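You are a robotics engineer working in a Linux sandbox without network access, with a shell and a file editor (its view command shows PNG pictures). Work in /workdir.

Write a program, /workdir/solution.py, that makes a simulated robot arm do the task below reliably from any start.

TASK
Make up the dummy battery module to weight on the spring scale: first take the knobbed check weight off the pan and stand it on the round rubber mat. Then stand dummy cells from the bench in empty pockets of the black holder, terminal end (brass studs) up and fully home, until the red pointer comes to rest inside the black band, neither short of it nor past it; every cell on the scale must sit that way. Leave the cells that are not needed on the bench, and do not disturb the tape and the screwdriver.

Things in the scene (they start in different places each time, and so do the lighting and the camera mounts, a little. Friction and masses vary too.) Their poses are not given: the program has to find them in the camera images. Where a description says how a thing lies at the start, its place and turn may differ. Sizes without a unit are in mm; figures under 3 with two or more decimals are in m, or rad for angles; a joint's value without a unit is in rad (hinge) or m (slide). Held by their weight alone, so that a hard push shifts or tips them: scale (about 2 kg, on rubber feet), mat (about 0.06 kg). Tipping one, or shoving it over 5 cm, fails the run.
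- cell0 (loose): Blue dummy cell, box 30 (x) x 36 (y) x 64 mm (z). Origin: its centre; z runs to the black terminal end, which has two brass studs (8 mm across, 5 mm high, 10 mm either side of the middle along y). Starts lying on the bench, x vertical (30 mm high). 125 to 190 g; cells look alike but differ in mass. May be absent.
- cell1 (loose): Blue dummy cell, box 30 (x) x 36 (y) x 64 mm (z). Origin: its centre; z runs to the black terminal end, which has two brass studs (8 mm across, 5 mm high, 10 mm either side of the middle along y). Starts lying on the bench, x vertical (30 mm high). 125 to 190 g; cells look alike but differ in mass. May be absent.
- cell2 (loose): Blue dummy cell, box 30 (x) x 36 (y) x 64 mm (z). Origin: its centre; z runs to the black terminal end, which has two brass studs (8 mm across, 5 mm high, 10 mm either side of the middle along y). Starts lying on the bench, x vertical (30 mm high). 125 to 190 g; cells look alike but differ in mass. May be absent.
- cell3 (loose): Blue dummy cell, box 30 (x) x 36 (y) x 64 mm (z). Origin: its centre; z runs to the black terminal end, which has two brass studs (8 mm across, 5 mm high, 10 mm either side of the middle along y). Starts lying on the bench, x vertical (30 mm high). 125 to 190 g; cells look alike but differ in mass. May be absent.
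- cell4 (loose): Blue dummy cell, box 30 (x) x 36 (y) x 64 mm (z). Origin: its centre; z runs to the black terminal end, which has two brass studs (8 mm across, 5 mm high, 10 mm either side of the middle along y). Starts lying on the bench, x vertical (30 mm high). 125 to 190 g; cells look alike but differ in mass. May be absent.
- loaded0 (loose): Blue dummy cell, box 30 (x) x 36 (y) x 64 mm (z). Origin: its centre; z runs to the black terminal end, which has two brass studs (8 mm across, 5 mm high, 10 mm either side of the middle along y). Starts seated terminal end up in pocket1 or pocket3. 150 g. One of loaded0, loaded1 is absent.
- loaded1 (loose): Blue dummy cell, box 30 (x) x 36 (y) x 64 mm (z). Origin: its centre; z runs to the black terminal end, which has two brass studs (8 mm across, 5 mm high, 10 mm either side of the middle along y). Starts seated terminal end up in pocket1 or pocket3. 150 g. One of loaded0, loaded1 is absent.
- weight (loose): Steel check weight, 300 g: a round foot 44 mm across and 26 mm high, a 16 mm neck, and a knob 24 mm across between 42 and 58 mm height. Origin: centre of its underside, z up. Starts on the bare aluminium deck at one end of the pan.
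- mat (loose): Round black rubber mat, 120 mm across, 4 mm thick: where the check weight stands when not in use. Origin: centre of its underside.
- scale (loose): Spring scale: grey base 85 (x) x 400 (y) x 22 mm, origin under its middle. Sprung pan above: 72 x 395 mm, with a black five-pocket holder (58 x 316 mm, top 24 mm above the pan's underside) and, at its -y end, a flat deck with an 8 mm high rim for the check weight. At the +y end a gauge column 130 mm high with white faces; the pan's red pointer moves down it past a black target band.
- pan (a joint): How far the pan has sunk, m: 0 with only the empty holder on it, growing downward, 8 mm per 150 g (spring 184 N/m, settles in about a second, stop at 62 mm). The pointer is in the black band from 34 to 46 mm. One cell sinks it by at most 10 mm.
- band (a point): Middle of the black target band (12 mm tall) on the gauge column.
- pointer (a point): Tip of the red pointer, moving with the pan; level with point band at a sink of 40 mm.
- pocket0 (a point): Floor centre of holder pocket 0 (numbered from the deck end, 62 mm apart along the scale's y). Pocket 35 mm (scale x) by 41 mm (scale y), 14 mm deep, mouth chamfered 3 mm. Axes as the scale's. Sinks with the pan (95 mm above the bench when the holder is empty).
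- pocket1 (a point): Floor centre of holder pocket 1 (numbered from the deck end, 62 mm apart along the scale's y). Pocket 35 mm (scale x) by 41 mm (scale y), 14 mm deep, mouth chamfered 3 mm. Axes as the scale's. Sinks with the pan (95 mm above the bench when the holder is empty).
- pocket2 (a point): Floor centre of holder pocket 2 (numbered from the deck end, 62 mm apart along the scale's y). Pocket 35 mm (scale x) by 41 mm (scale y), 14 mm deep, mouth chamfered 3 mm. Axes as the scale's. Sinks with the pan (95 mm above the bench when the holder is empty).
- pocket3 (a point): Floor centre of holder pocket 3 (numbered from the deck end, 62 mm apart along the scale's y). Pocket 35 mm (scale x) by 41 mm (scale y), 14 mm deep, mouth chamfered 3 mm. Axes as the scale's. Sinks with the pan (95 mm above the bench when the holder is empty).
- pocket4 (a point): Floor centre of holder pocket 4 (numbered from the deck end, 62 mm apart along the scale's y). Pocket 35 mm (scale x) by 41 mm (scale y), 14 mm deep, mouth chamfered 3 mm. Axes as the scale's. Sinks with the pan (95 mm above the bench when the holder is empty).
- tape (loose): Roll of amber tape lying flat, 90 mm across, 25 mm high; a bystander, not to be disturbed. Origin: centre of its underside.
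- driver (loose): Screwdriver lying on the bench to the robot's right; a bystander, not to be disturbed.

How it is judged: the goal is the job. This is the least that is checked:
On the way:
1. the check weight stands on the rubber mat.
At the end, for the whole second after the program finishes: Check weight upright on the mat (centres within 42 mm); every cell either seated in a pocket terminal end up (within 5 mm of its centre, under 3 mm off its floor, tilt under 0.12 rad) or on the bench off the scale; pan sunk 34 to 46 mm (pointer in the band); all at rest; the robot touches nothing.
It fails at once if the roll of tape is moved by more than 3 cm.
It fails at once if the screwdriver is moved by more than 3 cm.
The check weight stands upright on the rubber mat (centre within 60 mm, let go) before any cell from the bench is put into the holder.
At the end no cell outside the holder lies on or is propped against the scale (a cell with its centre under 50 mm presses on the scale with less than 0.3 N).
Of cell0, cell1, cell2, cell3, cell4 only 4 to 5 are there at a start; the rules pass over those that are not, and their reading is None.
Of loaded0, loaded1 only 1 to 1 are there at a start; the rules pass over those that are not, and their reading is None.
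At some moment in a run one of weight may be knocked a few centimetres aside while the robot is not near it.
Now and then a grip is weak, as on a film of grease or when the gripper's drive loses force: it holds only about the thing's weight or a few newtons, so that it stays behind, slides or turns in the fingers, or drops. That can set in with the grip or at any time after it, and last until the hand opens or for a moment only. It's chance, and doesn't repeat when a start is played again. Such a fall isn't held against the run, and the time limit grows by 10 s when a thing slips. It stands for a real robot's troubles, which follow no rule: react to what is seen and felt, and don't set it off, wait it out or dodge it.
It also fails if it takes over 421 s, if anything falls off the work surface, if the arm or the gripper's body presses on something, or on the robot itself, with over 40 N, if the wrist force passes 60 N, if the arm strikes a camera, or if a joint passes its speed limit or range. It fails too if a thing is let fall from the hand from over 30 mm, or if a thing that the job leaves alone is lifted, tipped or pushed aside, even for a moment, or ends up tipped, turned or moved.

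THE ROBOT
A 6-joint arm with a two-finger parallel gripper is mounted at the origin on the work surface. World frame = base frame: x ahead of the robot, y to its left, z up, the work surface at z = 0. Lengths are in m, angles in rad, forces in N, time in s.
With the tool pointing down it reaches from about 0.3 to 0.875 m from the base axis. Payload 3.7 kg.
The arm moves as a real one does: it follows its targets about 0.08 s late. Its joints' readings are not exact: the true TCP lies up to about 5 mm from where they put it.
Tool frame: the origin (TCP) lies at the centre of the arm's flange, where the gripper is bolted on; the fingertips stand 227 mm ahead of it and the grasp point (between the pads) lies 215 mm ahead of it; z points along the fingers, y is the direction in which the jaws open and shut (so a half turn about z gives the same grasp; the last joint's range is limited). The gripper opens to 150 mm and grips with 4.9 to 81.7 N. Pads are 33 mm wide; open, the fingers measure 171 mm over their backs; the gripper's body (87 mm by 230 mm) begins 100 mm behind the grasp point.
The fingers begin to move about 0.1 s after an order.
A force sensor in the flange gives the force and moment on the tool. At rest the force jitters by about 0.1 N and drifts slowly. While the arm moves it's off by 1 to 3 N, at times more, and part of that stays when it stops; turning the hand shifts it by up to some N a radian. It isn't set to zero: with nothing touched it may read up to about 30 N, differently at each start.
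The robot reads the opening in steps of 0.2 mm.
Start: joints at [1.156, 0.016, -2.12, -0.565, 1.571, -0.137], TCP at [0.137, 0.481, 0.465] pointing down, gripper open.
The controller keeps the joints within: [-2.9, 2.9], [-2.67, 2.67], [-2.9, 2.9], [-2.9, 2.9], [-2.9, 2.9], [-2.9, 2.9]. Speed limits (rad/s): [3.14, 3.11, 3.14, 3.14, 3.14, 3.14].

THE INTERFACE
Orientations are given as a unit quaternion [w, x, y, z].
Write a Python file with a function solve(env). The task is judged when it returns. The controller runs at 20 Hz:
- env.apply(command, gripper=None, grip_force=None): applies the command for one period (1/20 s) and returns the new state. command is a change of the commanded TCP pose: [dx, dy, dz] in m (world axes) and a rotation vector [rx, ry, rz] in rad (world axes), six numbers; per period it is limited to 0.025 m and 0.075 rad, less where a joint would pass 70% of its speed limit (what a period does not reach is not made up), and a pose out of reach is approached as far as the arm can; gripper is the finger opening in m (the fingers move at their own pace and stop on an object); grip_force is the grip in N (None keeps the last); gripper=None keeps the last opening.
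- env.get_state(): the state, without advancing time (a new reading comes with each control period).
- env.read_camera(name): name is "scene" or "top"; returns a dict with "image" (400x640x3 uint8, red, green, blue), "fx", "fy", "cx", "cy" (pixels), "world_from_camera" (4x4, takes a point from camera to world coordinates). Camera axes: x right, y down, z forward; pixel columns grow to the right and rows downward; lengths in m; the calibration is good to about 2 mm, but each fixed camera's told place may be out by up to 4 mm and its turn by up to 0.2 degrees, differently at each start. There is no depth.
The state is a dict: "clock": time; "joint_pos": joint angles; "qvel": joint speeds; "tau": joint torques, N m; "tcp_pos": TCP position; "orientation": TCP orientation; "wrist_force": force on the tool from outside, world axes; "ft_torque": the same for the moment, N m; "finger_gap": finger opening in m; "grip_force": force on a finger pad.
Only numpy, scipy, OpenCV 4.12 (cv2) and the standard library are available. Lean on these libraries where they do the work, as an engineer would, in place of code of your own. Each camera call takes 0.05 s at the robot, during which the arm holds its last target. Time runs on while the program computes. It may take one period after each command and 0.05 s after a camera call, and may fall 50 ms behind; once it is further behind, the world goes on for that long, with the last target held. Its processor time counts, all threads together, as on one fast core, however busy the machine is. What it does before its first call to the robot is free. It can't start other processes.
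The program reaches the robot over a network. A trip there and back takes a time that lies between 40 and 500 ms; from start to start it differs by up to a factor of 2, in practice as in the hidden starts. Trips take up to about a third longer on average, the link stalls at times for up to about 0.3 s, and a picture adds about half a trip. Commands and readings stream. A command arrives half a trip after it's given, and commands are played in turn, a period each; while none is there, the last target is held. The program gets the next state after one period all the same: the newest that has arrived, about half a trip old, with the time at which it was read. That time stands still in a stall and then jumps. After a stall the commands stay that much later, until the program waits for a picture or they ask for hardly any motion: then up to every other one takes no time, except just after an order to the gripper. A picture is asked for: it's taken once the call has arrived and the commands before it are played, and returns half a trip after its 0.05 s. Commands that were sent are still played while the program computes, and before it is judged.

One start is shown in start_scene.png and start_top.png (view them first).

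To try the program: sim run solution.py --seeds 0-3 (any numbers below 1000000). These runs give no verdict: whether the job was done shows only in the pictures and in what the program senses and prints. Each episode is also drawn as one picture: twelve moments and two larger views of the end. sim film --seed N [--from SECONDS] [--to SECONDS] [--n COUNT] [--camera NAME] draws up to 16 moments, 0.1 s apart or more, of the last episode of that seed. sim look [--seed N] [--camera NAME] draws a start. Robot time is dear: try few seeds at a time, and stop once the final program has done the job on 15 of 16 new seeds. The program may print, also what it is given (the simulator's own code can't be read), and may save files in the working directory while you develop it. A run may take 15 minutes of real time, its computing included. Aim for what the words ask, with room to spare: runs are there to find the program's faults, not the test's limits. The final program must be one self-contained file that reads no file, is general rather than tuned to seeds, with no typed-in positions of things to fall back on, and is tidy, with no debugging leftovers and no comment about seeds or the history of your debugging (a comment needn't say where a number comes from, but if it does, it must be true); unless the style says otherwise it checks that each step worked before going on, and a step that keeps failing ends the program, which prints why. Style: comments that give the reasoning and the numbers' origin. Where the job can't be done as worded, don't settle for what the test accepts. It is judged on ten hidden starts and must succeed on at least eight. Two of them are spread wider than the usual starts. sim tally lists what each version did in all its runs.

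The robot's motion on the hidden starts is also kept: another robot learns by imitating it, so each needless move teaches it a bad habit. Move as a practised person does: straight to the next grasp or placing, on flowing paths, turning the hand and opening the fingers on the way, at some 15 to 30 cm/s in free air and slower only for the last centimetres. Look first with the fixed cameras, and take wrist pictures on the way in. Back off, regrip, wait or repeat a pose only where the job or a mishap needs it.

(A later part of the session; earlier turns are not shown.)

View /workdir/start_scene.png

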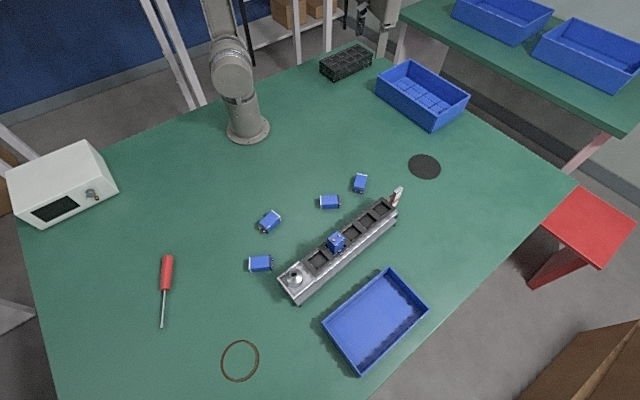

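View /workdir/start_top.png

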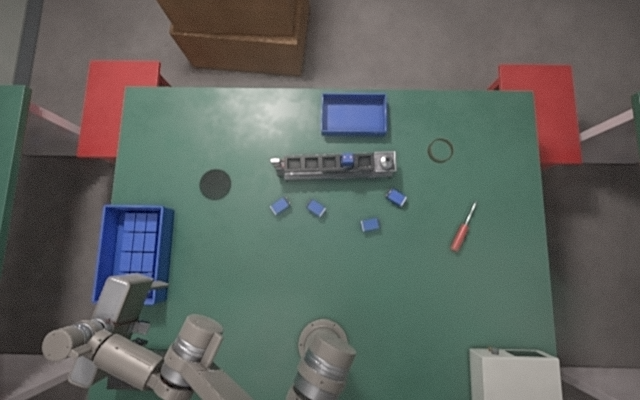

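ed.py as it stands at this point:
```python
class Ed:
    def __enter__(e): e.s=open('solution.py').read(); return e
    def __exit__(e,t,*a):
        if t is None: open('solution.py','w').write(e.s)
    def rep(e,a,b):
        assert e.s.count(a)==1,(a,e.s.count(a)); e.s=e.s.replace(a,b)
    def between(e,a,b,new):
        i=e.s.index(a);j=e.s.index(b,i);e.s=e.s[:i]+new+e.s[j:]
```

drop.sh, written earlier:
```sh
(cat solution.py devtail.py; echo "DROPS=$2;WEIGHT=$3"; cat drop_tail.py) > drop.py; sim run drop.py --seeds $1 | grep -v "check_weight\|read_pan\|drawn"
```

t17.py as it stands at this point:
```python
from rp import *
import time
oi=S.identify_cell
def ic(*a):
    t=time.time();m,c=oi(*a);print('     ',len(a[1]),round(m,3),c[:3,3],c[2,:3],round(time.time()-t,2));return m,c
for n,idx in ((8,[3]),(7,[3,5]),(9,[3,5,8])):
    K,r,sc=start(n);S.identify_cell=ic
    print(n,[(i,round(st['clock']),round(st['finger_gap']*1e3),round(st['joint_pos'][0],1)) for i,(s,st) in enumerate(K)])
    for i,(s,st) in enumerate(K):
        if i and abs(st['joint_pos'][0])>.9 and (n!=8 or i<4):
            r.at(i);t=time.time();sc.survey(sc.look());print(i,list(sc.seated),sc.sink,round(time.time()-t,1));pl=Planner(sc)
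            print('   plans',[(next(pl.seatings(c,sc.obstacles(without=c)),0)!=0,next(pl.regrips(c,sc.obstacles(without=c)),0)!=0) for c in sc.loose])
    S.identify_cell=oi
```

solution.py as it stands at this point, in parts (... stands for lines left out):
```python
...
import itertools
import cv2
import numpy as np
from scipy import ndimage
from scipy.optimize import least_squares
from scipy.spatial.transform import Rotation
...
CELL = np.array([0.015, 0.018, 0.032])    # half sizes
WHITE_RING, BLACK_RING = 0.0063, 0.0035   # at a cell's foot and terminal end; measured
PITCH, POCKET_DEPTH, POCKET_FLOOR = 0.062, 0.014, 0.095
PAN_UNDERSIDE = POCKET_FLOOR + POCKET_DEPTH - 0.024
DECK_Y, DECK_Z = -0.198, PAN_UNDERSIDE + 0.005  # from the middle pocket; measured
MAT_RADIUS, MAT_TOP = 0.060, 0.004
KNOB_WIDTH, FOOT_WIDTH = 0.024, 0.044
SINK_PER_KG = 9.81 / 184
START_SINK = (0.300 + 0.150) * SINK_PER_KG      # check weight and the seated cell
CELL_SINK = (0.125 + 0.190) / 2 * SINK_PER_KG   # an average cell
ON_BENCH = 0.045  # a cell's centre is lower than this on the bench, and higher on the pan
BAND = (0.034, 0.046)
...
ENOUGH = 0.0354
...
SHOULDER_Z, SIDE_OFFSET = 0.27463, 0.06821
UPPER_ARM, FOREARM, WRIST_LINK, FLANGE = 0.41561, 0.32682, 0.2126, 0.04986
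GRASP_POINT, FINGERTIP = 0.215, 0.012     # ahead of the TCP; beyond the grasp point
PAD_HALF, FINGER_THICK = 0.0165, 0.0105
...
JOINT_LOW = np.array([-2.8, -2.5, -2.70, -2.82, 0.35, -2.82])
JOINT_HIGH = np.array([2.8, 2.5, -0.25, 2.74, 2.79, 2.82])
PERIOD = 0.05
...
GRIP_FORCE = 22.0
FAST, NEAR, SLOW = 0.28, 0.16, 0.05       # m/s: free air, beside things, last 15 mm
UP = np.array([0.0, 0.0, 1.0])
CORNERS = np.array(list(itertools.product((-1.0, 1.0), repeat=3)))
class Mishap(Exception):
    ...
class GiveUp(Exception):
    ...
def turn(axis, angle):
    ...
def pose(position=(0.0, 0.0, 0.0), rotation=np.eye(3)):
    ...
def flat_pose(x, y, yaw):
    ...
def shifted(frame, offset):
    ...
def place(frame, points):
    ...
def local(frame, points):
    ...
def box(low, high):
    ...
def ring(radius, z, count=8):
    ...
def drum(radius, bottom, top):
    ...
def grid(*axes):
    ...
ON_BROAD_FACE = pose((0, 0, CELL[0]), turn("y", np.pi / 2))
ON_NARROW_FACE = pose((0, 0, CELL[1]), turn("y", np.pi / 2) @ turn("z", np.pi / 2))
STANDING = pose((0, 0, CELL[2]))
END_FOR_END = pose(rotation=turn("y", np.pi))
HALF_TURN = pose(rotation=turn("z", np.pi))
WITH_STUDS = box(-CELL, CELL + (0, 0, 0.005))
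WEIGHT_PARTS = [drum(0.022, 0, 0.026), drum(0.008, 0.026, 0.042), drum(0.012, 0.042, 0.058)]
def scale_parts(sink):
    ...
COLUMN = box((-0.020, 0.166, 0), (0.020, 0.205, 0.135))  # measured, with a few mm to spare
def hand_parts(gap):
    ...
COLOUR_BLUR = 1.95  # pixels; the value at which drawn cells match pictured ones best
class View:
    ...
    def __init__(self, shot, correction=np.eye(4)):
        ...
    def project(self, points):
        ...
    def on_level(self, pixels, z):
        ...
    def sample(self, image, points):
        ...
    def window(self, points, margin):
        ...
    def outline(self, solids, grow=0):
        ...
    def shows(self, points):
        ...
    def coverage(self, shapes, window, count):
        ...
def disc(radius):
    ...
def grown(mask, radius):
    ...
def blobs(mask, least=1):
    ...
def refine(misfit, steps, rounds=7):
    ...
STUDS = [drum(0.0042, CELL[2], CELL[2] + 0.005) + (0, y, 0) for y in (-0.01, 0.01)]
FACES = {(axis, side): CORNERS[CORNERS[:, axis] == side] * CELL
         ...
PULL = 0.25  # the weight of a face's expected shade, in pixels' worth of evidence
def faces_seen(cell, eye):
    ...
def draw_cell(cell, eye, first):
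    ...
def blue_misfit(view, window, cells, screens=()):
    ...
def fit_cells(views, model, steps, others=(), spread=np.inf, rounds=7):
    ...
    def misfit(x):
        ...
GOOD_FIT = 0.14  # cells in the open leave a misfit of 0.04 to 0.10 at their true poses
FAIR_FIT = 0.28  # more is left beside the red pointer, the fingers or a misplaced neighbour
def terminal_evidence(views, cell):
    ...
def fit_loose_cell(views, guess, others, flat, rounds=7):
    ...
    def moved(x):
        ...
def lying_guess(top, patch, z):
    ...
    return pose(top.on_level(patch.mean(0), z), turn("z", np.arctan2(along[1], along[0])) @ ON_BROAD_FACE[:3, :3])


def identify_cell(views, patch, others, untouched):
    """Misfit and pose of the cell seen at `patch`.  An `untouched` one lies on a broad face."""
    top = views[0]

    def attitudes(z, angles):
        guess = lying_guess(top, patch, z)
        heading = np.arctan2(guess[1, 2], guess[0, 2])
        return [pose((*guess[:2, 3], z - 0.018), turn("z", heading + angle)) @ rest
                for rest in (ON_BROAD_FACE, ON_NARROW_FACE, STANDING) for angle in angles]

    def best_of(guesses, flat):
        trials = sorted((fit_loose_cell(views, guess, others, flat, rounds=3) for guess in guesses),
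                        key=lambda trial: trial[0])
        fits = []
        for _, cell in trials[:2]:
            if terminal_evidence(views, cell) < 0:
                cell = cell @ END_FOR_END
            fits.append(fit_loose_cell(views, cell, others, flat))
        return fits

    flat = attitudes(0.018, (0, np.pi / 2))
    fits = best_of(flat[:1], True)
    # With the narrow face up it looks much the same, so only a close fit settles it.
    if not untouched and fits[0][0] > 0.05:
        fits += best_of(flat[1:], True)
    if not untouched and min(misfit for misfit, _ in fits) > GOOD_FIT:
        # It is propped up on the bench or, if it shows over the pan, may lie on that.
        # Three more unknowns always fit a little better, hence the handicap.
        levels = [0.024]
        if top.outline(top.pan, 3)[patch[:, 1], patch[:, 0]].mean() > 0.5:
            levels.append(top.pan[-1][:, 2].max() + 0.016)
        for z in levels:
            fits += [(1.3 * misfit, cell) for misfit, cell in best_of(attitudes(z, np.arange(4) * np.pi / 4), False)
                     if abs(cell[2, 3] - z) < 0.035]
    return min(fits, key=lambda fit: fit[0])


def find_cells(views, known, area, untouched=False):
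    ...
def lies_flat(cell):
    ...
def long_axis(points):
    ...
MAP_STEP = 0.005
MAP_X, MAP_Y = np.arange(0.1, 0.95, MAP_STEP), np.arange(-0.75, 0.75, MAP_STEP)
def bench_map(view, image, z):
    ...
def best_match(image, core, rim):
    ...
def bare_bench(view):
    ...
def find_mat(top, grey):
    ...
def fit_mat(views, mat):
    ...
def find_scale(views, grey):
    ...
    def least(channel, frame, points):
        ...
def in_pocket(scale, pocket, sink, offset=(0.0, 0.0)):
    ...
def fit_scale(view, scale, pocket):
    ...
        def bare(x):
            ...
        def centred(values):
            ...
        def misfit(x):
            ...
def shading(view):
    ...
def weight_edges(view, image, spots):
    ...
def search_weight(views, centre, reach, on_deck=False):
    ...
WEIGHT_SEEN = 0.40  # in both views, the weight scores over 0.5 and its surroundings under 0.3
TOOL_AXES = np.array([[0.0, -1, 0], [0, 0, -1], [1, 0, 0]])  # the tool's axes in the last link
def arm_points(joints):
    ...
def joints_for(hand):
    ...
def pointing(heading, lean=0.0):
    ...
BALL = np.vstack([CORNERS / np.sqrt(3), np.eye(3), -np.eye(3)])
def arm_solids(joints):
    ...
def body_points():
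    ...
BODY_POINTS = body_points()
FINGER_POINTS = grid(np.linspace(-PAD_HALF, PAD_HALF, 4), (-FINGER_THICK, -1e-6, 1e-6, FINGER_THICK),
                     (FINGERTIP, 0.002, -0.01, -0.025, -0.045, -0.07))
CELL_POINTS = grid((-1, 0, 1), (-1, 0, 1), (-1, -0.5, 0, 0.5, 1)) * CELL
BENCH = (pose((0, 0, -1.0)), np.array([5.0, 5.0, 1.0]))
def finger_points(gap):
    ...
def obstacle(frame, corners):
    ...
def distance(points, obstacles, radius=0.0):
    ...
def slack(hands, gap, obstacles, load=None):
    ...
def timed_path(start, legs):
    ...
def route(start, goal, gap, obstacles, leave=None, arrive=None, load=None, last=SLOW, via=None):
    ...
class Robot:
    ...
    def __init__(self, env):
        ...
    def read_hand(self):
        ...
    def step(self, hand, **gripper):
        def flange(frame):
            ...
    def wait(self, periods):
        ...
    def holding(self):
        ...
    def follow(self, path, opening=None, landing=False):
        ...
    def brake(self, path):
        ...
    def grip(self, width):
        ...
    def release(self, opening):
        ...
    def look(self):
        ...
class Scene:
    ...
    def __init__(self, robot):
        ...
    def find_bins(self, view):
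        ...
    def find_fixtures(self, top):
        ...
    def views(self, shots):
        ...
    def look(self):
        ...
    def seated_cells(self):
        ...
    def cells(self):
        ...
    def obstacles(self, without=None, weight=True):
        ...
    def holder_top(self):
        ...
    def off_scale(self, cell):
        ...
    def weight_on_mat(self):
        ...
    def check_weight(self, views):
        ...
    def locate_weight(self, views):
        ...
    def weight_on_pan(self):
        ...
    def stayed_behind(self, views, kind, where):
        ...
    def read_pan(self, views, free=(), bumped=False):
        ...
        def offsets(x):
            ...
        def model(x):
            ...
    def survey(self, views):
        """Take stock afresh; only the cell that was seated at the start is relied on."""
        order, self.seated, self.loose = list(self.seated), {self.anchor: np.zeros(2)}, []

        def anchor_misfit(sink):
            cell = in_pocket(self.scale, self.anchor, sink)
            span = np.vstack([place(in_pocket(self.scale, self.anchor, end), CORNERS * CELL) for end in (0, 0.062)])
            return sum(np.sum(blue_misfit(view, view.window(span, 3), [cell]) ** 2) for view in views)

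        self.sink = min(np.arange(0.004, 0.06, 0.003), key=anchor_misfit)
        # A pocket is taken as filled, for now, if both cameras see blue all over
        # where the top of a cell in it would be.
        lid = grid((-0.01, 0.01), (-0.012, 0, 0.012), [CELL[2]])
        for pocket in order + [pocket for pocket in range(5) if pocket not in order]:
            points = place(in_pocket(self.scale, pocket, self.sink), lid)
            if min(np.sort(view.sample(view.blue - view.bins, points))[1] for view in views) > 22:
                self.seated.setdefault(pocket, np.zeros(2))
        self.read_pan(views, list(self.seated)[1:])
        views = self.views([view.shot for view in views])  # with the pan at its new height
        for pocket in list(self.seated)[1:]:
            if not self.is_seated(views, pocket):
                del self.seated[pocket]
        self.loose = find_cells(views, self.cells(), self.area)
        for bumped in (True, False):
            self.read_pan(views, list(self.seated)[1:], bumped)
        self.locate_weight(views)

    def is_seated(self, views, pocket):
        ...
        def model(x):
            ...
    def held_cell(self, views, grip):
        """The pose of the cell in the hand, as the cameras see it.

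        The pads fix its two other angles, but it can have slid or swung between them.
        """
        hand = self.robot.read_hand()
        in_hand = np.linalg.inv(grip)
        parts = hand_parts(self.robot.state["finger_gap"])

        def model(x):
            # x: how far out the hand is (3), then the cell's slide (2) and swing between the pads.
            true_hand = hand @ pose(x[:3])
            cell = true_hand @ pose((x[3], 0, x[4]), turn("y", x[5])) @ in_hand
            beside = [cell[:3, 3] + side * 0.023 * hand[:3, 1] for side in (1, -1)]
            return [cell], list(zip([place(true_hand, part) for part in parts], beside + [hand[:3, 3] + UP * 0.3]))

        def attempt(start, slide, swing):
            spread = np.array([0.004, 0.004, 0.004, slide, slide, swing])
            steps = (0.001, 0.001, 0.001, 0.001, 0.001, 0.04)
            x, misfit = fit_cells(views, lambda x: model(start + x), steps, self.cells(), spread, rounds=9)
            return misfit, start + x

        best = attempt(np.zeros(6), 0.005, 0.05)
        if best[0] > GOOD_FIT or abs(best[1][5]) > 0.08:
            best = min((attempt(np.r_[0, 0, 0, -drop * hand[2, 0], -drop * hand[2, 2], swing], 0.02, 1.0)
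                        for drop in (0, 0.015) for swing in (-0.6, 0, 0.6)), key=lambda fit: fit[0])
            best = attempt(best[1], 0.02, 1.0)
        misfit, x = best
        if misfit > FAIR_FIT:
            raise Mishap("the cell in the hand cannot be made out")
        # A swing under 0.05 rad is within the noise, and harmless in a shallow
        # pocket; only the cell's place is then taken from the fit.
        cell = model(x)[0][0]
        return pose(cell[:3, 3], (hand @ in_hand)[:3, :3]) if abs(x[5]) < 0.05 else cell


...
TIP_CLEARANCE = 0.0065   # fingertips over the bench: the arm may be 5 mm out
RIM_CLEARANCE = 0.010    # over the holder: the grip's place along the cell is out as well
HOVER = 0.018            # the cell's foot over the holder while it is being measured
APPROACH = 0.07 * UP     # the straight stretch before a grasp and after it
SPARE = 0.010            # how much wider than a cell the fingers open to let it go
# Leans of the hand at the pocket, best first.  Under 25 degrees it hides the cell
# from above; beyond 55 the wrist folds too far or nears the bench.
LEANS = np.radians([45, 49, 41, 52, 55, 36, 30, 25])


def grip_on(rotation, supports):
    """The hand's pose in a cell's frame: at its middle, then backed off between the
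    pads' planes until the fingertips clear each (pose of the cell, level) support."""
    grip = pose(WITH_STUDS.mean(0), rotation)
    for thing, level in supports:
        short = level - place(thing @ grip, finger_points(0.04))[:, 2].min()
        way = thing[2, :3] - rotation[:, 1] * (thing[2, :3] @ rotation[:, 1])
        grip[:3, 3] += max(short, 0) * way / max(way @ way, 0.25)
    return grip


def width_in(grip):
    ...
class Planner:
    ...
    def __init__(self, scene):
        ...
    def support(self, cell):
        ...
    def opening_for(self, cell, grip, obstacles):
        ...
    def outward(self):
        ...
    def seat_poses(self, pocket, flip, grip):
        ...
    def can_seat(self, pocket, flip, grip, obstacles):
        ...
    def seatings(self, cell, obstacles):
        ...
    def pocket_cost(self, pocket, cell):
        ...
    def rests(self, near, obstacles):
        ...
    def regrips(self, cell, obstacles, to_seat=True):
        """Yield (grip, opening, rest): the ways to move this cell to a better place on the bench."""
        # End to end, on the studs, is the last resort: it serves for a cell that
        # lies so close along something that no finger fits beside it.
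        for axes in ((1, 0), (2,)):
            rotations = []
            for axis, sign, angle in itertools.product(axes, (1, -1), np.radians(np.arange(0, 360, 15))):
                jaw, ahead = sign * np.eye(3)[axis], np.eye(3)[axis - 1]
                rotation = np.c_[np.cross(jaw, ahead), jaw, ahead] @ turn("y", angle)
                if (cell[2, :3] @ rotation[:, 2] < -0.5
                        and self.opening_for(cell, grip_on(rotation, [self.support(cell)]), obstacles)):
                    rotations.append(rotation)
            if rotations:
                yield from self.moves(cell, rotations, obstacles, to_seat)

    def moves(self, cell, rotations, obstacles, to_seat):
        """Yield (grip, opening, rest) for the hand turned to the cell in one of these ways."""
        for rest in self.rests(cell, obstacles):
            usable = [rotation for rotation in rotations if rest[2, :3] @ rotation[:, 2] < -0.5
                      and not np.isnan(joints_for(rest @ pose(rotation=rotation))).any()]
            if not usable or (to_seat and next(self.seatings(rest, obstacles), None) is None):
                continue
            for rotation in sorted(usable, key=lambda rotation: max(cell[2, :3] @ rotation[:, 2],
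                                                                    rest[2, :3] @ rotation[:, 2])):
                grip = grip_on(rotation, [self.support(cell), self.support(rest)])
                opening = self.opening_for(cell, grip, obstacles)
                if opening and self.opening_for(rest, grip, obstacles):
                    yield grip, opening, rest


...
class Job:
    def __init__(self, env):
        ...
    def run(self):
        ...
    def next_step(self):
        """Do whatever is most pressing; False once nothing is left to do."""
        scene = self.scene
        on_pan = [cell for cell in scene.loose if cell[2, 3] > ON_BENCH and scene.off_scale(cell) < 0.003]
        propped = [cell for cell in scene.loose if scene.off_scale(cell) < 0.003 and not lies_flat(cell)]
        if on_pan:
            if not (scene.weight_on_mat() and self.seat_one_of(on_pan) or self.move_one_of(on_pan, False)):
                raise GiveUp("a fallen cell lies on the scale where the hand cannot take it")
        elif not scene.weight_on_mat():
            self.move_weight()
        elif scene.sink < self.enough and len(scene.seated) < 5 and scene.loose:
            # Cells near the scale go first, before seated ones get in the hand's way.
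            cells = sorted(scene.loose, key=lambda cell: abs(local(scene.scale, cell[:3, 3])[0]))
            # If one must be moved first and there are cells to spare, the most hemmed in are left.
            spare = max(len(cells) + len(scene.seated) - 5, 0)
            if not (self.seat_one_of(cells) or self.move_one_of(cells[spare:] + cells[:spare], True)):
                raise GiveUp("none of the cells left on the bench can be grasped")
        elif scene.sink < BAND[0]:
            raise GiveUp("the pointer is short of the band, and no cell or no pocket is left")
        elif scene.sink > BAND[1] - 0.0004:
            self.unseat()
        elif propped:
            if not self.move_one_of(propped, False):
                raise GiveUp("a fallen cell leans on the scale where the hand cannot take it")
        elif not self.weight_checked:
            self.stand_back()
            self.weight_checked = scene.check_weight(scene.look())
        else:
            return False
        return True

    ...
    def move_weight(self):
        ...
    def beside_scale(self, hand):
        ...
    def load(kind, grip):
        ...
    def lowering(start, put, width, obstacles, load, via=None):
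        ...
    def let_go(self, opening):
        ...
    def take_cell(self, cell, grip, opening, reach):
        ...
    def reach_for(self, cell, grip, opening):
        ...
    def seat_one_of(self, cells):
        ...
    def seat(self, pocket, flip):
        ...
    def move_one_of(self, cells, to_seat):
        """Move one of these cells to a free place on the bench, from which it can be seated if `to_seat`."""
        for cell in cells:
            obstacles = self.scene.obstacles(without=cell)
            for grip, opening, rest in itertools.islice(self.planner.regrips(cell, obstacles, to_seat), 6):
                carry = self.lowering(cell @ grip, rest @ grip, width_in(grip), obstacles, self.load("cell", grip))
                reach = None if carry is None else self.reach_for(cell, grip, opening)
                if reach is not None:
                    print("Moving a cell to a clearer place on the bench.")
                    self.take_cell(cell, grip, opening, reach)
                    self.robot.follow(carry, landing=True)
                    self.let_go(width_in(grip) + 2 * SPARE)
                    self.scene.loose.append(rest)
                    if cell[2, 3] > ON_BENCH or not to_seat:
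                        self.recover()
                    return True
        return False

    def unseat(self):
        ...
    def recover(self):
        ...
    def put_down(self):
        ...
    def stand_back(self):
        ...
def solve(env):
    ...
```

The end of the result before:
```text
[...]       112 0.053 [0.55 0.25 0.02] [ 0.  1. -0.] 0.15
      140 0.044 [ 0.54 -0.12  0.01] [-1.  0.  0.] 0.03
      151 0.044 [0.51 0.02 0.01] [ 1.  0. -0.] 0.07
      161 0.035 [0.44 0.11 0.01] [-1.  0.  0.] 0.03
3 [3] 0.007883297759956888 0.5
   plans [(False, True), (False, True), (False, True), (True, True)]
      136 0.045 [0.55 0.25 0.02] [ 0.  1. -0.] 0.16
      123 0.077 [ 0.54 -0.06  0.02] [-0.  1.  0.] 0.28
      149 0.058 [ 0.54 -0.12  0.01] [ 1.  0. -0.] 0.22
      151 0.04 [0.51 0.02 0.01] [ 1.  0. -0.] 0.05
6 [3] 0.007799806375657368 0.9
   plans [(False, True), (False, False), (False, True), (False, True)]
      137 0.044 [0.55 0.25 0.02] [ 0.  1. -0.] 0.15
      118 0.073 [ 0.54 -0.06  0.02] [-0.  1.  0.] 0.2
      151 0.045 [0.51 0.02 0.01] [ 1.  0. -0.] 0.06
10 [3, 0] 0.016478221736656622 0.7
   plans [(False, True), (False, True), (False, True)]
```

```bash
cd /workdir; python3 - <<'E'
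from ed import Ed
with Ed() as e:
    e.rep('''def grip_on(rotation, supports):
    """The hand's pose in a cell's frame: at its middle, then backed off between the
    pads' planes until the fingertips clear each (pose of the cell, level) support."""
    grip = pose(WITH_STUDS.mean(0), rotation)''','''def grip_on(rotation, supports, along=0.0):
    """The hand's pose in a cell's frame: `along` its length from its middle, then backed off
    between the pads' planes until the fingertips clear each (pose of the cell, level) support."""
    grip = pose(WITH_STUDS.mean(0) + along * UP, rotation)''')
    e.rep("""        # End to end, on the studs, is the last resort: it serves for a cell that
        # lies so close along something that no finger fits beside it.
        for axes in ((1, 0), (2,)):""","""        # A cell hard up against something is taken near one end or, if no finger
        # fits beside it, end to end on its studs.
        for axes, along in (((1, 0), 0.0), ((1, 0), 0.022), ((1, 0), -0.024), ((2,), 0.0)):""")
    e.rep("grip_on(rotation, [self.support(cell)]), obstacles)):","grip_on(rotation, [self.support(cell)], along), obstacles)):")
    e.rep("self.moves(cell, rotations, obstacles, to_seat)\n","self.moves(cell, rotations, along, obstacles, to_seat)\n")
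    e.rep("def moves(self, cell, rotations, obstacles","def moves(self, cell, rotations, along, obstacles")
    e.rep("[self.support(cell), self.support(rest)])","[self.support(cell), self.support(rest)], along)")
    e.rep("""        for bumped in (True, False):
            self.read_pan(views, list(self.seated)[1:], bumped)
""","""        # A cell against the scale and the seated ones overlap in the picture, so
        # each is fitted again with the others in place.
        for bumped in (False, True, False):
            self.read_pan(views, list(self.seated)[1:], bumped)
            for i, cell in enumerate(self.loose):
                if self.off_scale(cell) < 0.02:
                    others = [other for other in self.cells() if other is not cell]
                    self.loose[i] = fit_loose_cell(views, cell, others, lies_flat(cell))[1]
""")
s=open('t17.py').read().replace("print(i,list(sc.seated),sc.sink,","print(i,list(sc.seated),sc.sink,sc.loose[0][:3,3],sc.loose[0][2,:3],").replace("((8,[3]),(7,[3,5]),(9,[3,5,8]))","((7,0),)");open('t17.py','w').write(s)
E
cat >> t17.py <<'E'
for i in (3,6):
  r.at(i);V=sc.look();sc.survey(V);V=sc.look()
  if i==3: ims=[]
  ims+=[resid(v,[sc.seated_cells()[0],sc.loose[0]])[0] for v in V]
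show(ims,7)
r.at(7);V=sc.look();sc.loose=sc.loose[:-1];sc.sink=.008
of=S.fit_cells
def fc(*a,**k):
    x,m=of(*a,**k);print('    ',x*1e3,round(m,3));return x,m
S.fit_cells=fc
sc.held_cell(V,np.linalg.inv(shifted(in_pocket(sc.scale,0,.008),UP*.032))@r.hand)
E
OMP_NUM_THREADS=1 python3 t17.py
```

View /workdir/pics/a.png

```text
7 [(0, 1, 150, np.float64(1.2)), (1, 14, 48, np.float64(0.5)), (2, 22, 1, np.float64(-0.5)), (3, 26, 1, np.float64(-1.3)), (4, 37, 1, np.float64(-0.4)), (5, 39, 1, np.float64(-0.4)), (6, 43, 1, np.float64(-1.3)), (7, 54, 36, np.float64(-0.4))]
      147 0.2 [0.56 0.01 0.01] [ 1.  0. -0.] 0.84
      148 0.049 [0.48 0.08 0.01] [ 1.  0. -0.] 0.04
      166 0.047 [ 0.47 -0.28  0.01] [ 1.  0. -0.] 0.05
      142 0.044 [ 0.42 -0.04  0.01] [ 1.  0. -0.] 0.04
      131 0.119 [ 0.42 -0.21  0.01] [-1.  0.  0.] 0.18
3 [1] 0.0061054017764632824 [0.56 0.01 0.01] [ 1.  0. -0.] 1.4
   plans [(False, True), (False, True), (False, True), (True, True), (True, True)]
      150 0.17 [0.57 0.01 0.03] [-0.81  0.13 -0.58] 0.91
      119 0.049 [ 0.51 -0.18  0.02] [-0.  1.  0.] 0.16
      148 0.048 [0.48 0.08 0.01] [ 1.  0. -0.] 0.04
      169 0.055 [ 0.47 -0.28  0.01] [ 1.  0. -0.] 0.2
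      133 0.115 [ 0.42 -0.21  0.01] [-1.  0.  0.] 0.19
6 [1] 0.0061090384978180635 [0.57 0.01 0.03] [-0.81  0.13 -0.57] 1.8
   plans [(False, True), (False, True), (False, True), (False, True), (True, True)]
     [  1.59   1.42  -9.27  16.88 -12.83 -18.89] 0.179
     [ 10.33   1.74  -1.73  14.73  -6.74 -15.73] 0.274
     [ -4.67   1.33   1.24  24.36 -24.72 -13.32] 0.161
     [  -2.46    1.91    0.97   21.84  -22.01 -659.45] 0.16
     [  6.46   1.08  -1.24  30.4  -14.12 -88.72] 0.288
     [ -3.65   1.35  -0.72  33.39 -29.84 -66.21] 0.184
     [  -4.65    1.15    1.83   34.02  -30.14 -704.61] 0.17
     [-1.96 -0.69 -0.32  3.06 -3.91 62.58] 0.131
```

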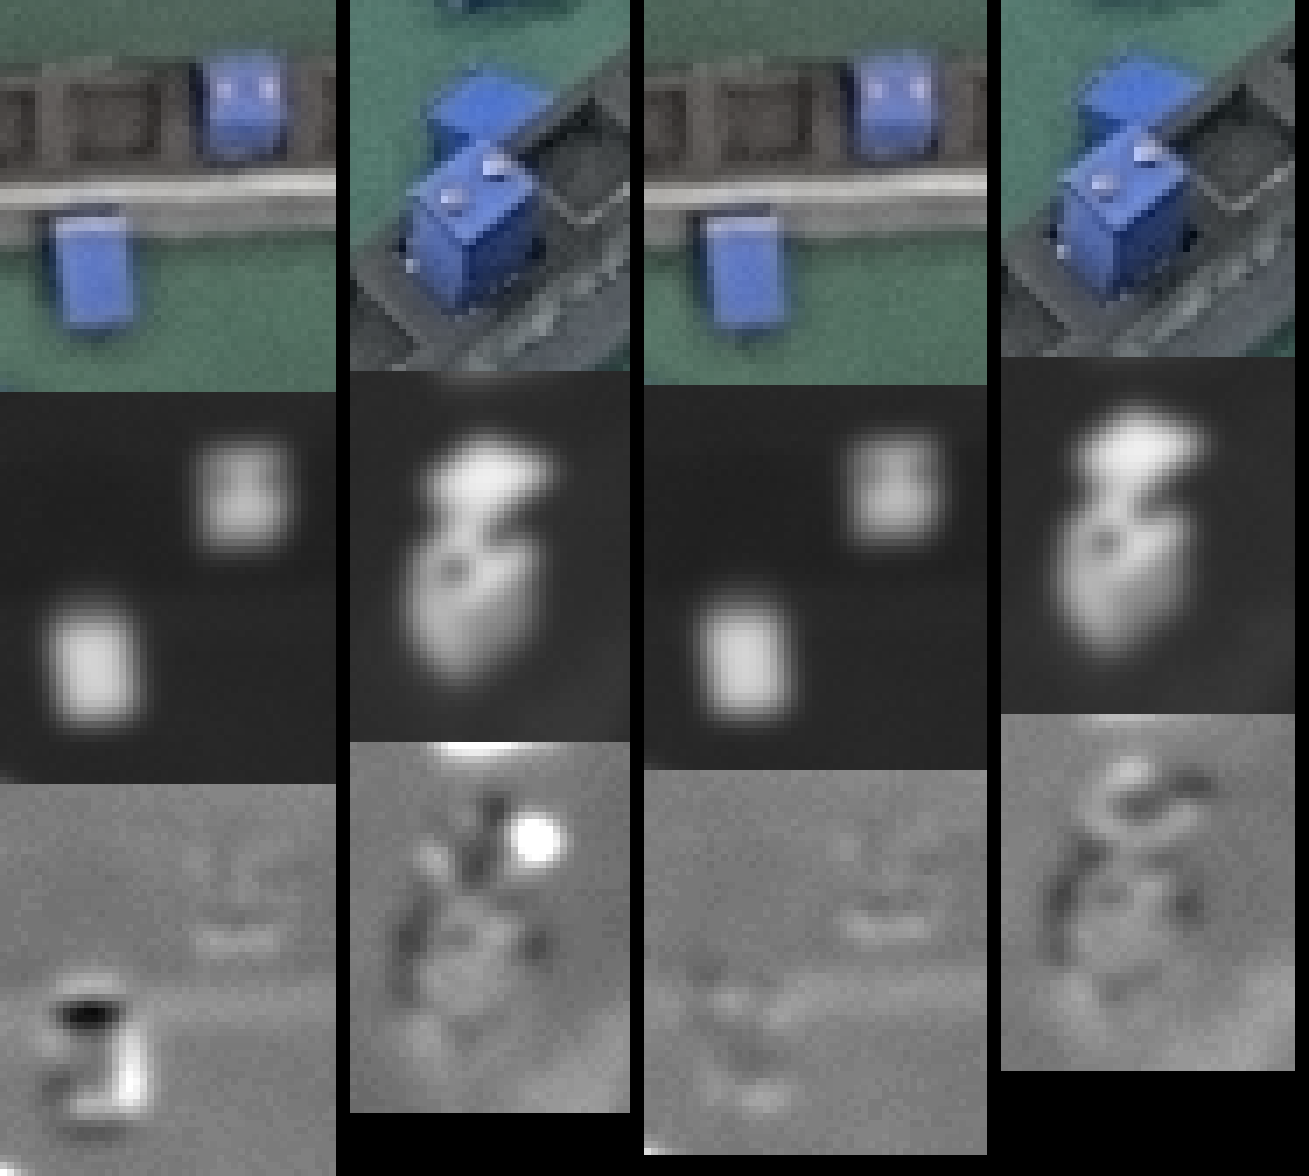

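```bash
cd /workdir; python3 - <<'E'
from ed import Ed
with Ed() as e:
    e.rep("def attitudes(z, angles):","def attitudes(z, slopes):")
    e.rep("""turn("z", heading + angle)) @ rest
                for rest in (ON_BROAD_FACE, ON_NARROW_FACE, STANDING) for angle in angles]""","""turn("z", heading + angle) @ turn("y", slope)) @ rest
                for rest in (ON_BROAD_FACE, ON_NARROW_FACE, STANDING) for angle in (0, np.pi / 2) for slope in slopes]""")
    e.rep("attitudes(0.018, (0, np.pi / 2))","attitudes(0.018, [0])")
    e.rep("attitudes(z, np.arange(4) * np.pi / 4), False)","attitudes(z, (-0.5, 0, 0.5)), False)")
    e.rep("levels = [0.024]","levels = [0.028]")
    e.between("        best = attempt(np.zeros(6)","        misfit, x = best",'''        best = attempt(np.zeros(6), 0.005, 0.05)
        if best[0] > GOOD_FIT or abs(best[1][5]) > 0.06:
            slipped = min((attempt(np.r_[0, 0, 0, -drop * hand[2, 0], -drop * hand[2, 2], swing], 0.02, 1.0)
                           for drop in (0, 0.015) for swing in (-0.5, 0, 0.5)), key=lambda fit: fit[0])
            # The freer fit is always a little closer; it must be clearly so.
            best = min(best, attempt(slipped[1], 0.02, 1.0), key=lambda fit: fit[0] * (1 if fit is best else 1.05))
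''')
    e.between("        if on_pan:","        elif scene.sink < self.enough",'''        if on_pan:
            if not (scene.weight_on_mat() and self.seat_one_of(on_pan) or self.move_one_of(on_pan, False)):
                raise GiveUp("a fallen cell lies on the scale where the hand cannot take it")
        elif not scene.weight_on_mat():
            self.move_weight()
        elif propped:
            if not self.move_one_of(propped, False):
                raise GiveUp("a fallen cell leans on the scale where the hand cannot take it")
''')
    e.rep("""        elif propped:
            if not self.move_one_of(propped, False):
                raise GiveUp("a fallen cell leans on the scale where the hand cannot take it")
        elif not self.weight_checked""","        elif not self.weight_checked")
    e.rep("if cell[2, 3] > ON_BENCH or not to_seat:\n","if not lies_flat(cell):  # its pose was less sure, and it may have pressed on the pan\n")
E
OMP_NUM_THREADS=1 python3 t17.py | grep "^[36] "
cat > swing_tail.py <<'E'

# Test only: grip at another angle than the program believes, as if the cell had swung.
_tc=Job.take_cell; _sw=[0.3,-0.15,-0.4,0.12]
def take_cell(job,cell,grip,opening,reach):
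    if not _sw or abs(job.robot.hand[2,2])<0 or (cell@grip)[2,2]<-.85: return _tc(job,cell,grip,opening,reach)
    a=_sw.pop(0);g=grip_on(grip[:3,:3]@turn('y',a),[job.planner.support(cell),(STANDING,.024)])
    p=job.reach_for(cell,g,opening)
    if p is None or slack((cell@g)[None],opening,job.scene.obstacles(without=cell))[0]<0: print('skip');return _tc(job,cell,grip,opening,reach)
    print('SWING',a);_tc(job,cell,grip,opening,p);r=job.robot
    r.follow(timed_path(r.hand,[(shifted(r.hand,.03*UP),.1),(shifted(cell@grip,.035*UP),.1)]))
    def f(path,**k):
        del r.follow;i=np.argmax(path[:,2,3]>r.hand[2,3]+.004);r.follow(timed_path(r.hand,[(path[i],.1)]));r.follow(path[i:],**k)
    r.follow=f
Job.take_cell=take_cell
E
cat solution.py devtail.py swing_tail.py > swing.py; sim run swing.py --seeds 9-10 | grep -v "check_weight\|read_pan\|drawn"; sh drop.sh 6-8 2 False
```

```text
3 [1] 0.0061054017764632824 [0.56 0.01 0.01] [ 1.  0. -0.] 1.6
6 [1] 0.006955441214068799 [0.56 0.01 0.01] [ 1.  0. -0.] 1.9
seed 9: ran (136.17 s, 7.04 s of it while the program computed)
  peaks (forces smoothed over 0.04 s; joint_speed as a share of its limit): {'wrist_N': 7.39, 'joint_speed': 0.48}
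  printed:
    SWING 0.3
         held_cell (22.7, 8, [-0.7, -0.1, 0.2, 0.7, -0.2, 2.2], np.float64(0.127), 'corr', [-1.4, 0.2, -4.1])
    Mishap: the cell has shifted too far in the fingers to be seated.
    SWING -0.15
         held_cell (41.1, 8, [-0.1, -0.1, 0.1, 0.1, -0.0, 1.0], np.float64(0.092), 'corr', [7.8, 0.8, 3.2])
         held_cell (43.8, 1, [0.1, 0.1, 0.1, 0.5, -0.6, 0.1], np.float64(0.13), 'corr', [0.5, 0.1, 1.2])
         is_seated (np.True_, [0.3, -0.9, 0.3, -37.7, -12.0], np.float64(0.13))
    Pocket 4 filled; the pan has sunk 13.9 mm.
    skip
         held_cell (56.6, 1, [-1.1, 1.6, 1.3, 3.2, 0.3, -13.7], np.float64(0.075), 'corr', [2.8, -1.3, 1.0])
         is_seated (np.True_, [-0.0, 0.3, -1.3, -4.2, -12.8], np.float64(0.063))
    Pocket 0 filled; the pan has sunk 24.6 mm.
    SWING 0.12
         held_cell (70.4, 8, [-1.1, -0.1, -0.1, 0.9, 0.3, 2.5], np.float64(0.139), 'corr', [0.9, -0.2, -2.4])
    Mishap: the cell has shifted too far in the fingers to be seated.
         is_seated (np.True_, [-0.3, 1.4, -4.9, 5.3, -5.6], np.float64(0.067))
    Moving a cell to a clearer place on the bench.
         is_seated (np.True_, [-0.8, 0.1, -2.0, 2.2, 14.5], np.float64(0.064))
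         held_cell (104.2, 1, [0.7, 0.1, 0.4, 3.7, 1.8, 3.5], np.float64(0.132), 'corr', [5.0, 0.4, 2.5])
         is_seated (np.True_, [0.4, -0.8, 0.7, -28.3, -21.1], np.float64(0.126))
    Pocket 4 filled; the pan has sunk 24.8 mm.
         held_cell (117.0, 1, [0.2, 0.7, 1.0, 2.5, 2.7, 16.2], np.float64(0.129), 'corr', [5.0, -0.1, 0.4])
         is_seated (np.True_, [0.3, 0.1, 0.2, -6.5, -13.9], np.float64(0.105))
    Pocket 2 filled; the pan has sunk 34.0 mm.
         held_cell (130.0, 1, [1.6, 0.9, 0.4, -0.5, 2.2, 3.4], np.float64(0.117), 'corr', [3.1, -0.5, 0.1])
         is_seated (np.True_, [0.0, 0.5, -0.6, 15.8, -2.5], np.float64(0.084))
    Pocket 1 filled; the pan has sunk 41.0 mm.
    Done: the check weight is on the mat, and 5 cells sink the pan 41.0 mm (band: 34 to 46 mm).
    runs/r010_31485.pkl
seed 10: ran (142.3 s, 6.97 s of it while the program computed)
  peaks (forces smoothed over 0.04 s; joint_speed as a share of its limit): {'wrist_N': 11.32, 'joint_speed': 0.48}
  printed:
    SWING 0.3
         held_cell (23.4, 8, [-0.9, -0.0, 0.5, 0.7, -0.5, -5.8], np.float64(0.142), 'corr', [-2.9, -1.8, -2.5])
    Mishap: the cell has shifted too far in the fingers to be seated.
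    SWING -0.15
         held_cell (41.7, 8, [0.8, 0.1, -0.3, -1.1, 0.3, -4.1], np.float64(0.137), 'corr', [5.6, -2.9, 7.7])
         held_cell (44.3, 8, [-1.2, 0.1, 1.4, 1.7, -1.8, -4.5], np.float64(0.162), 'corr', [-1.6, 0.4, -3.2])
         is_seated (np.True_, [-0.0, -0.1, -0.2, -2.9, -2.1], np.float64(0.103))
    Pocket 2 filled; the pan has sunk 18.1 mm.
    SWING -0.4
         held_cell (58.3, 8, [0.1, -0.1, -0.1, -0.9, 0.4, -1.0], np.float64(0.136), 'corr', [6.9, -2.1, 5.4])
         held_cell (61.2, 1, [1.3, 0.3, 1.0, 1.2, -3.1, 22.3], np.float64(0.134), 'corr', [2.2, -0.4, 3.9])
         is_seated (np.True_, [-0.5, 2.1, -3.0, 25.8, -12.8], np.float64(0.094))
    Pocket 4 filled; the pan has sunk 27.7 mm.
    SWING 0.12
         held_cell (81.9, 8, [1.7, 0.1, -1.2, -1.7, 0.8, -8.2], np.float64(0.126), 'corr', [0.7, -1.9, -1.8])
    Mishap: the cell has shifted too far in the fingers to be seated.
         is_seated (np.True_, [-0.1, 0.6, -0.4, 24.5, -1.7], np.float64(0.111))
         is_seated (np.True_, [0.1, 0.4, 1.0, 38.0, 7.6], np.float64(0.116))
         held_cell (100.5, 1, [4.5, 2.2, 1.0, -0.7, 1.1, 24.6], np.float64(0.082), 'corr', [4.3, -2.6, 2.9])
    Mishap: the cell has shifted too far in the fingers to be seated.
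         is_seated (np.True_, [-0.1, 0.5, -0.5, 19.9, -2.3], np.float64(0.112))
         is_seated (np.True_, [-0.0, 0.2, 1.2, 32.3, 12.2], np.float64(0.115))
         held_cell (118.5, 1, [3.9, 2.2, 0.9, 0.3, 1.1, 28.1], np.float64(0.083), 'corr', [4.5, -2.5, 3.3])
    Mishap: the cell has shifted too far in the fingers to be seated.
         is_seated (np.True_, [-0.1, 0.4, -0.9, 15.2, -4.9], np.float64(0.113))
         is_seated (np.True_, [0.1, 0.3, 1.2, 37.1, 9.5], np.float64(0.115))
         held_cell (136.4, 1, [3.5, 2.1, -1.4, 0.8, 3.0, 26.7], np.float64(0.113), 'corr', [4.5, -2.4, 3.1])
         is_seated (np.True_, [-0.1, -0.0, -0.5, -2.6, -2.1], np.float64(0.071))
    Pocket 0 filled; the pan has sunk 37.2 mm.
    Done: the check weight is on the mat, and 4 cells sink the pan 37.2 mm (band: 34 to 46 mm).
    runs/r011_34240.pkl
2 run
seed 6: ran (32.23 s, 0.76 s of it while the program computed)
  peaks (forces smoothed over 0.04 s; joint_speed as a share of its limit): {'wrist_N': 3.9, 'joint_speed': 0.48}
  printed:
    Traceback (most recent call last):
      File "/workdir/drop.py", line 1623, in solve
        try: _solve(r)
             ~~~~~~^^^
      File "/workdir/drop.py", line 1604, in solve
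        job.run()
        ~~~~~~~^^
      File "/workdir/drop.py", line 1347, in run
        self.recover()
        ~~~~~~~~~~~~^^
      File "/workdir/drop.py", line 1561, in recover
        self.stand_back()
        ~~~~~~~~~~~~~~~^^
      File "/workdir/drop.py", line 1598, in stand_back
        robot.follow(path)
        ~~~~~~~~~~~~^^^^^^
      File "/workdir/drop.py", line 1662, in follow
        return _fo(self,path,opening,landing)
      File "/workdir/drop.py", line 867, in follow
        self.step(hand)
        ~~~~~~~~~^^^^^^
      File "/workdir/drop.py", line 846, in step
        self.state = self.env.apply(np.r_[flange(hand) - flange(self.hand), spin], **gripper)
                     ~~~~~~~~~~~~~~^^^^^^^^^^^^^^^^^^^^^^^^^^^^^^^^^^^^^^^^^^^^^^^^^^^^^^^^^^
      File "/workdir/drop.py", line 1658, in apply
        if n[0]==k: g=dict(gripper=self.width+.004);print('DROP',k,len(path),np.round(self.hand[:3,3],3),round(self.state['clock'],1))
                                   ~~~~~~~~~~^~~~~
    TypeError: unsupported operand type(s) for +: 'NoneType' and 'float'
         held_cell (20.0, 1, [2.2, 2.3, -0.6, 0.2, 0.4, 3.3], np.float64(0.122), 'corr', [1.8, -2.3, 2.7])
         is_seated (np.True_, [0.9, 0.0, 0.3, 7.3, -29.9], np.float64(0.119))
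    Pocket 4 filled; the pan has sunk 16.2 mm.
    Mishap: the load slipped from the fingers.
    runs/r012_34375.pkl
seed 7: ran (131.34 s, 3.63 s of it while the program computed)
  peaks (forces smoothed over 0.04 s; joint_speed as a share of its limit): {'wrist_N': 7.79, 'joint_speed': 0.48}
  printed:
    DROP 30 56 [ 0.514 -0.223  0.136] 19.3
    Mishap: the load slipped from the fingers.
         survey ([1], [[0.54, -0.13, 0.01, 1.0, 0.0, -0.0], [0.5, 0.1, 0.02, 1.0, 0.0, -0.0], [0.49, 0.24, 0.02, 1.0, 0.0, -0.0], [0.48, -0.04, 0.02, 1.0, 0.0, -0.0], [0.47, -0.21, 0.02, 1.0, 0.0, -0.0]], array([0.44 , 0.386, 0.004]))
    DROP 31 62 [ 0.525 -0.053  0.134] 42.4
    Mishap: the load slipped from the fingers.
         survey ([1], [[0.55, -0.02, 0.02, 1.0, 0.0, -0.0], [0.54, -0.13, 0.02, 1.0, 0.0, -0.0], [0.5, 0.1, 0.02, 1.0, 0.0, -0.0], [0.49, 0.24, 0.01, 1.0, 0.0, -0.0], [0.48, -0.04, 0.02, -1.0, 0.0, 0.0]], array([0.476, 0.375, 0.004]))
    Moving a cell to a clearer place on the bench.
         held_cell (65.7, 1, [2.7, 2.6, 0.2, -1.9, -0.6, -3.5], np.float64(0.106), 'corr', [0.3, -2.5, 1.7])
         is_seated (np.True_, [0.1, 0.4, -0.8, -0.9, -16.0], np.float64(0.111))
    Pocket 4 filled; the pan has sunk 16.6 mm.
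    Moving a cell to a clearer place on the bench.
    Mishap: the load slipped from the fingers.
    Moving a cell to a clearer place on the bench.
         held_cell (88.4, 1, [1.7, 2.3, 0.6, -3.3, 1.2, 0.0], np.float64(0.107), 'corr', [0.3, -2.2, -1.5])
         is_seated (np.True_, [0.0, 0.0, 0.1, 10.9, -3.6], np.float64(0.089))
    Pocket 3 filled; the pan has sunk 24.3 mm.
    Moving a cell to a clearer place on the bench.
         held_cell (108.2, 1, [5.0, 3.1, -1.5, -2.0, 1.3, 19.9], np.float64(0.105), 'corr', [2.2, -3.2, 3.4])
         is_seated (np.True_, [0.4, 0.2, 0.8, 15.9, -22.7], np.float64(0.079))
    Pocket 2 filled; the pan has sunk 32.4 mm.
    Moving a cell to a clearer place on the bench.
         held_cell (125.3, 1, [4.1, 2.9, 0.6, -5.4, 0.4, 7.9], np.float64(0.105), 'corr', [0.0, -2.8, -0.6])
         is_seated (np.True_, [0.2, 0.0, 0.4, -4.4, -23.8], np.float64(0.093))
    Pocket 0 filled; the pan has sunk 39.5 mm.
    Done: the check weight is on the mat, and 5 cells sink the pan 39.5 mm (band: 34 to 46 mm).
    runs/r013_30408.pkl
seed 8: ran (177.99 s, 11.18 s of it while the program computed)
  peaks (forces smoothed over 0.04 s; joint_speed as a share of its limit): {'wrist_N': 15.16, 'joint_speed': 0.48}
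  printed:
    DROP 43 59 [ 0.555 -0.077  0.169] 20.0
    Mishap: the cell slipped from the fingers.
         survey ([1], [[0.49, -0.2, 0.02, 1.0, 0.0, -0.0], [0.48, 0.08, 0.02, 1.0, 0.0, -0.0], [0.47, -0.28, 0.02, 1.0, 0.0, -0.0], [0.42, -0.04, 0.02, 1.0, 0.0, -0.0], [0.42, -0.21, 0.02, -1.0, 0.0, 0.0]], array([0.562, 0.381, 0.004]))
    DROP 45 61 [ 0.547 -0.01   0.17 ] 35.2
    Mishap: the cell slipped from the fingers.
         survey ([1], [[0.51, 0.01, 0.02, -0.0, 1.0, 0.0], [0.49, -0.2, 0.02, 1.0, 0.0, -0.0], [0.48, 0.08, 0.02, 1.0, 0.0, -0.0], [0.47, -0.28, 0.02, 1.0, 0.0, -0.0], [0.42, -0.21, 0.02, -1.0, 0.0, 0.0]], array([0.562, 0.38 , 0.004]))
         held_cell (54.4, 1, [5.9, 5.7, -1.2, -8.2, 8.2, -32.8], np.float64(0.108), 'corr', [3.7, -5.3, -6.1])
         is_seated (np.True_, [0.0, 0.0, -0.1, -2.5, 0.5], np.float64(0.08))
    Pocket 2 filled; the pan has sunk 16.1 mm.
         held_cell (67.2, 1, [6.4, 4.9, 0.9, -6.6, 4.7, 23.1], np.float64(0.089), 'corr', [5.3, -4.4, -2.4])
    Mishap: there is no clear way for the arm.
         is_seated (np.True_, [-0.0, 0.5, -1.2, 15.4, 2.1], np.float64(0.072))
         is_seated (np.True_, [0.0, -0.0, -0.1, -3.2, 0.7], np.float64(0.102))
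         survey ([1, 2, 0], [[0.51, 0.01, 0.02, -0.0, 1.0, 0.0], [0.48, 0.08, 0.02, 1.0, 0.0, -0.0], [0.47, -0.28, 0.02, 1.0, 0.0, -0.0]], array([0.562, 0.38 , 0.004]))
    Moving a cell to a clearer place on the bench.
         held_cell (89.3, 1, [0.7, 5.0, 1.9, 5.1, 1.2, -1.7], np.float64(0.091), 'corr', [7.0, -4.5, 2.8])
         is_seated (np.True_, [-0.5, 0.6, -1.4, -3.8, 7.7], np.float64(0.086))
    Pocket 4 filled; the pan has sunk 34.3 mm.
         held_cell (102.2, 1, [5.0, 6.6, -0.6, 4.5, 1.2, 15.6], np.float64(0.106), 'corr', [8.2, -5.9, 7.4])
    Mishap: the cell has shifted too far in the fingers to be seated.
         is_seated (np.True_, [0.3, -0.3, 0.5, 23.7, 3.3], np.float64(0.073))
         is_seated (np.True_, [-0.0, 0.1, 1.0, 4.9, 11.3], np.float64(0.083))
         is_seated (np.True_, [-0.1, -0.1, -1.7, -6.5, 5.3], np.float64(0.088))
         survey ([1, 2, 0, 4], [[0.51, 0.01, 0.02, -0.0, 1.0, 0.0], [0.47, 0.09, 0.01, -1.0, 0.0, 0.0]], array([0.562, 0.38 , 0.004]))
         held_cell (120.8, 1, [3.0, 6.0, -0.9, 5.9, 0.9, 10.5], np.float64(0.11), 'corr', [7.1, -5.4, 7.4])
    Mishap: the cell has shifted too far in the fingers to be seated.
         is_seated (np.True_, [0.4, -0.4, 0.9, 26.7, 4.8], np.float64(0.07))
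         is_seated (np.True_, [-0.1, 0.1, 0.9, 4.2, 12.9], np.float64(0.083))
         is_seated (np.True_, [-0.2, 0.0, -1.9, -3.9, 6.9], np.float64(0.089))
         survey ([1, 2, 0, 4], [[0.51, 0.01, 0.02, -0.0, 1.0, 0.0], [0.47, 0.09, 0.01, 1.0, 0.0, -0.0]], array([0.562, 0.38 , 0.004]))
         held_cell (139.4, 1, [3.0, 5.8, 0.0, 5.8, -0.2, 8.7], np.float64(0.11), 'corr', [6.9, -5.2, 7.3])
    Mishap: the cell has shifted too far in the fingers to be seated.
         is_seated (np.True_, [0.3, -0.2, 0.5, 25.4, 2.7], np.float64(0.074))
         is_seated (np.True_, [-0.1, 0.1, 0.9, 5.0, 12.7], np.float64(0.084))
         is_seated (np.True_, [-0.1, -0.1, -1.8, -6.3, 5.5], np.float64(0.09))
         survey ([1, 2, 0, 4], [[0.51, 0.01, 0.02, -0.0, 1.0, 0.0], [0.47, 0.09, 0.02, 1.0, 0.0, -0.0]], array([0.562, 0.38 , 0.004]))
         held_cell (157.8, 1, [3.3, 5.8, -0.5, 5.5, 0.4, 6.9], np.float64(0.106), 'corr', [7.0, -5.2, 7.2])
    Mishap: the cell has shifted too far in the fingers to be seated.
         is_seated (np.True_, [0.3, -0.3, 0.4, 22.8, 0.6], np.float64(0.073))
         is_seated (np.True_, [-0.1, 0.1, 1.0, 7.6, 13.7], np.float64(0.083))
         is_seated (np.True_, [-0.1, -0.2, -1.5, -6.8, 7.1], np.float64(0.089))
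         survey ([1, 2, 0, 4], [[0.51, 0.01, 0.02, -0.0, 1.0, 0.0], [0.47, 0.09, 0.02, 1.0, 0.0, -0.0]], array([0.562, 0.38 , 0.004]))
         held_cell (176.3, 1, [3.2, 5.9, -0.0, 5.7, -0.0, 8.8], np.float64(0.105), 'corr', [7.1, -5.2, 7.3])
    Mishap: the cell has shifted too far in the fingers to be seated.
    Stopped: five tries in a row failed, the last because the cell has shifted too far in the fingers to be seated.
    runs/r014_33774.pkl
3 run
```

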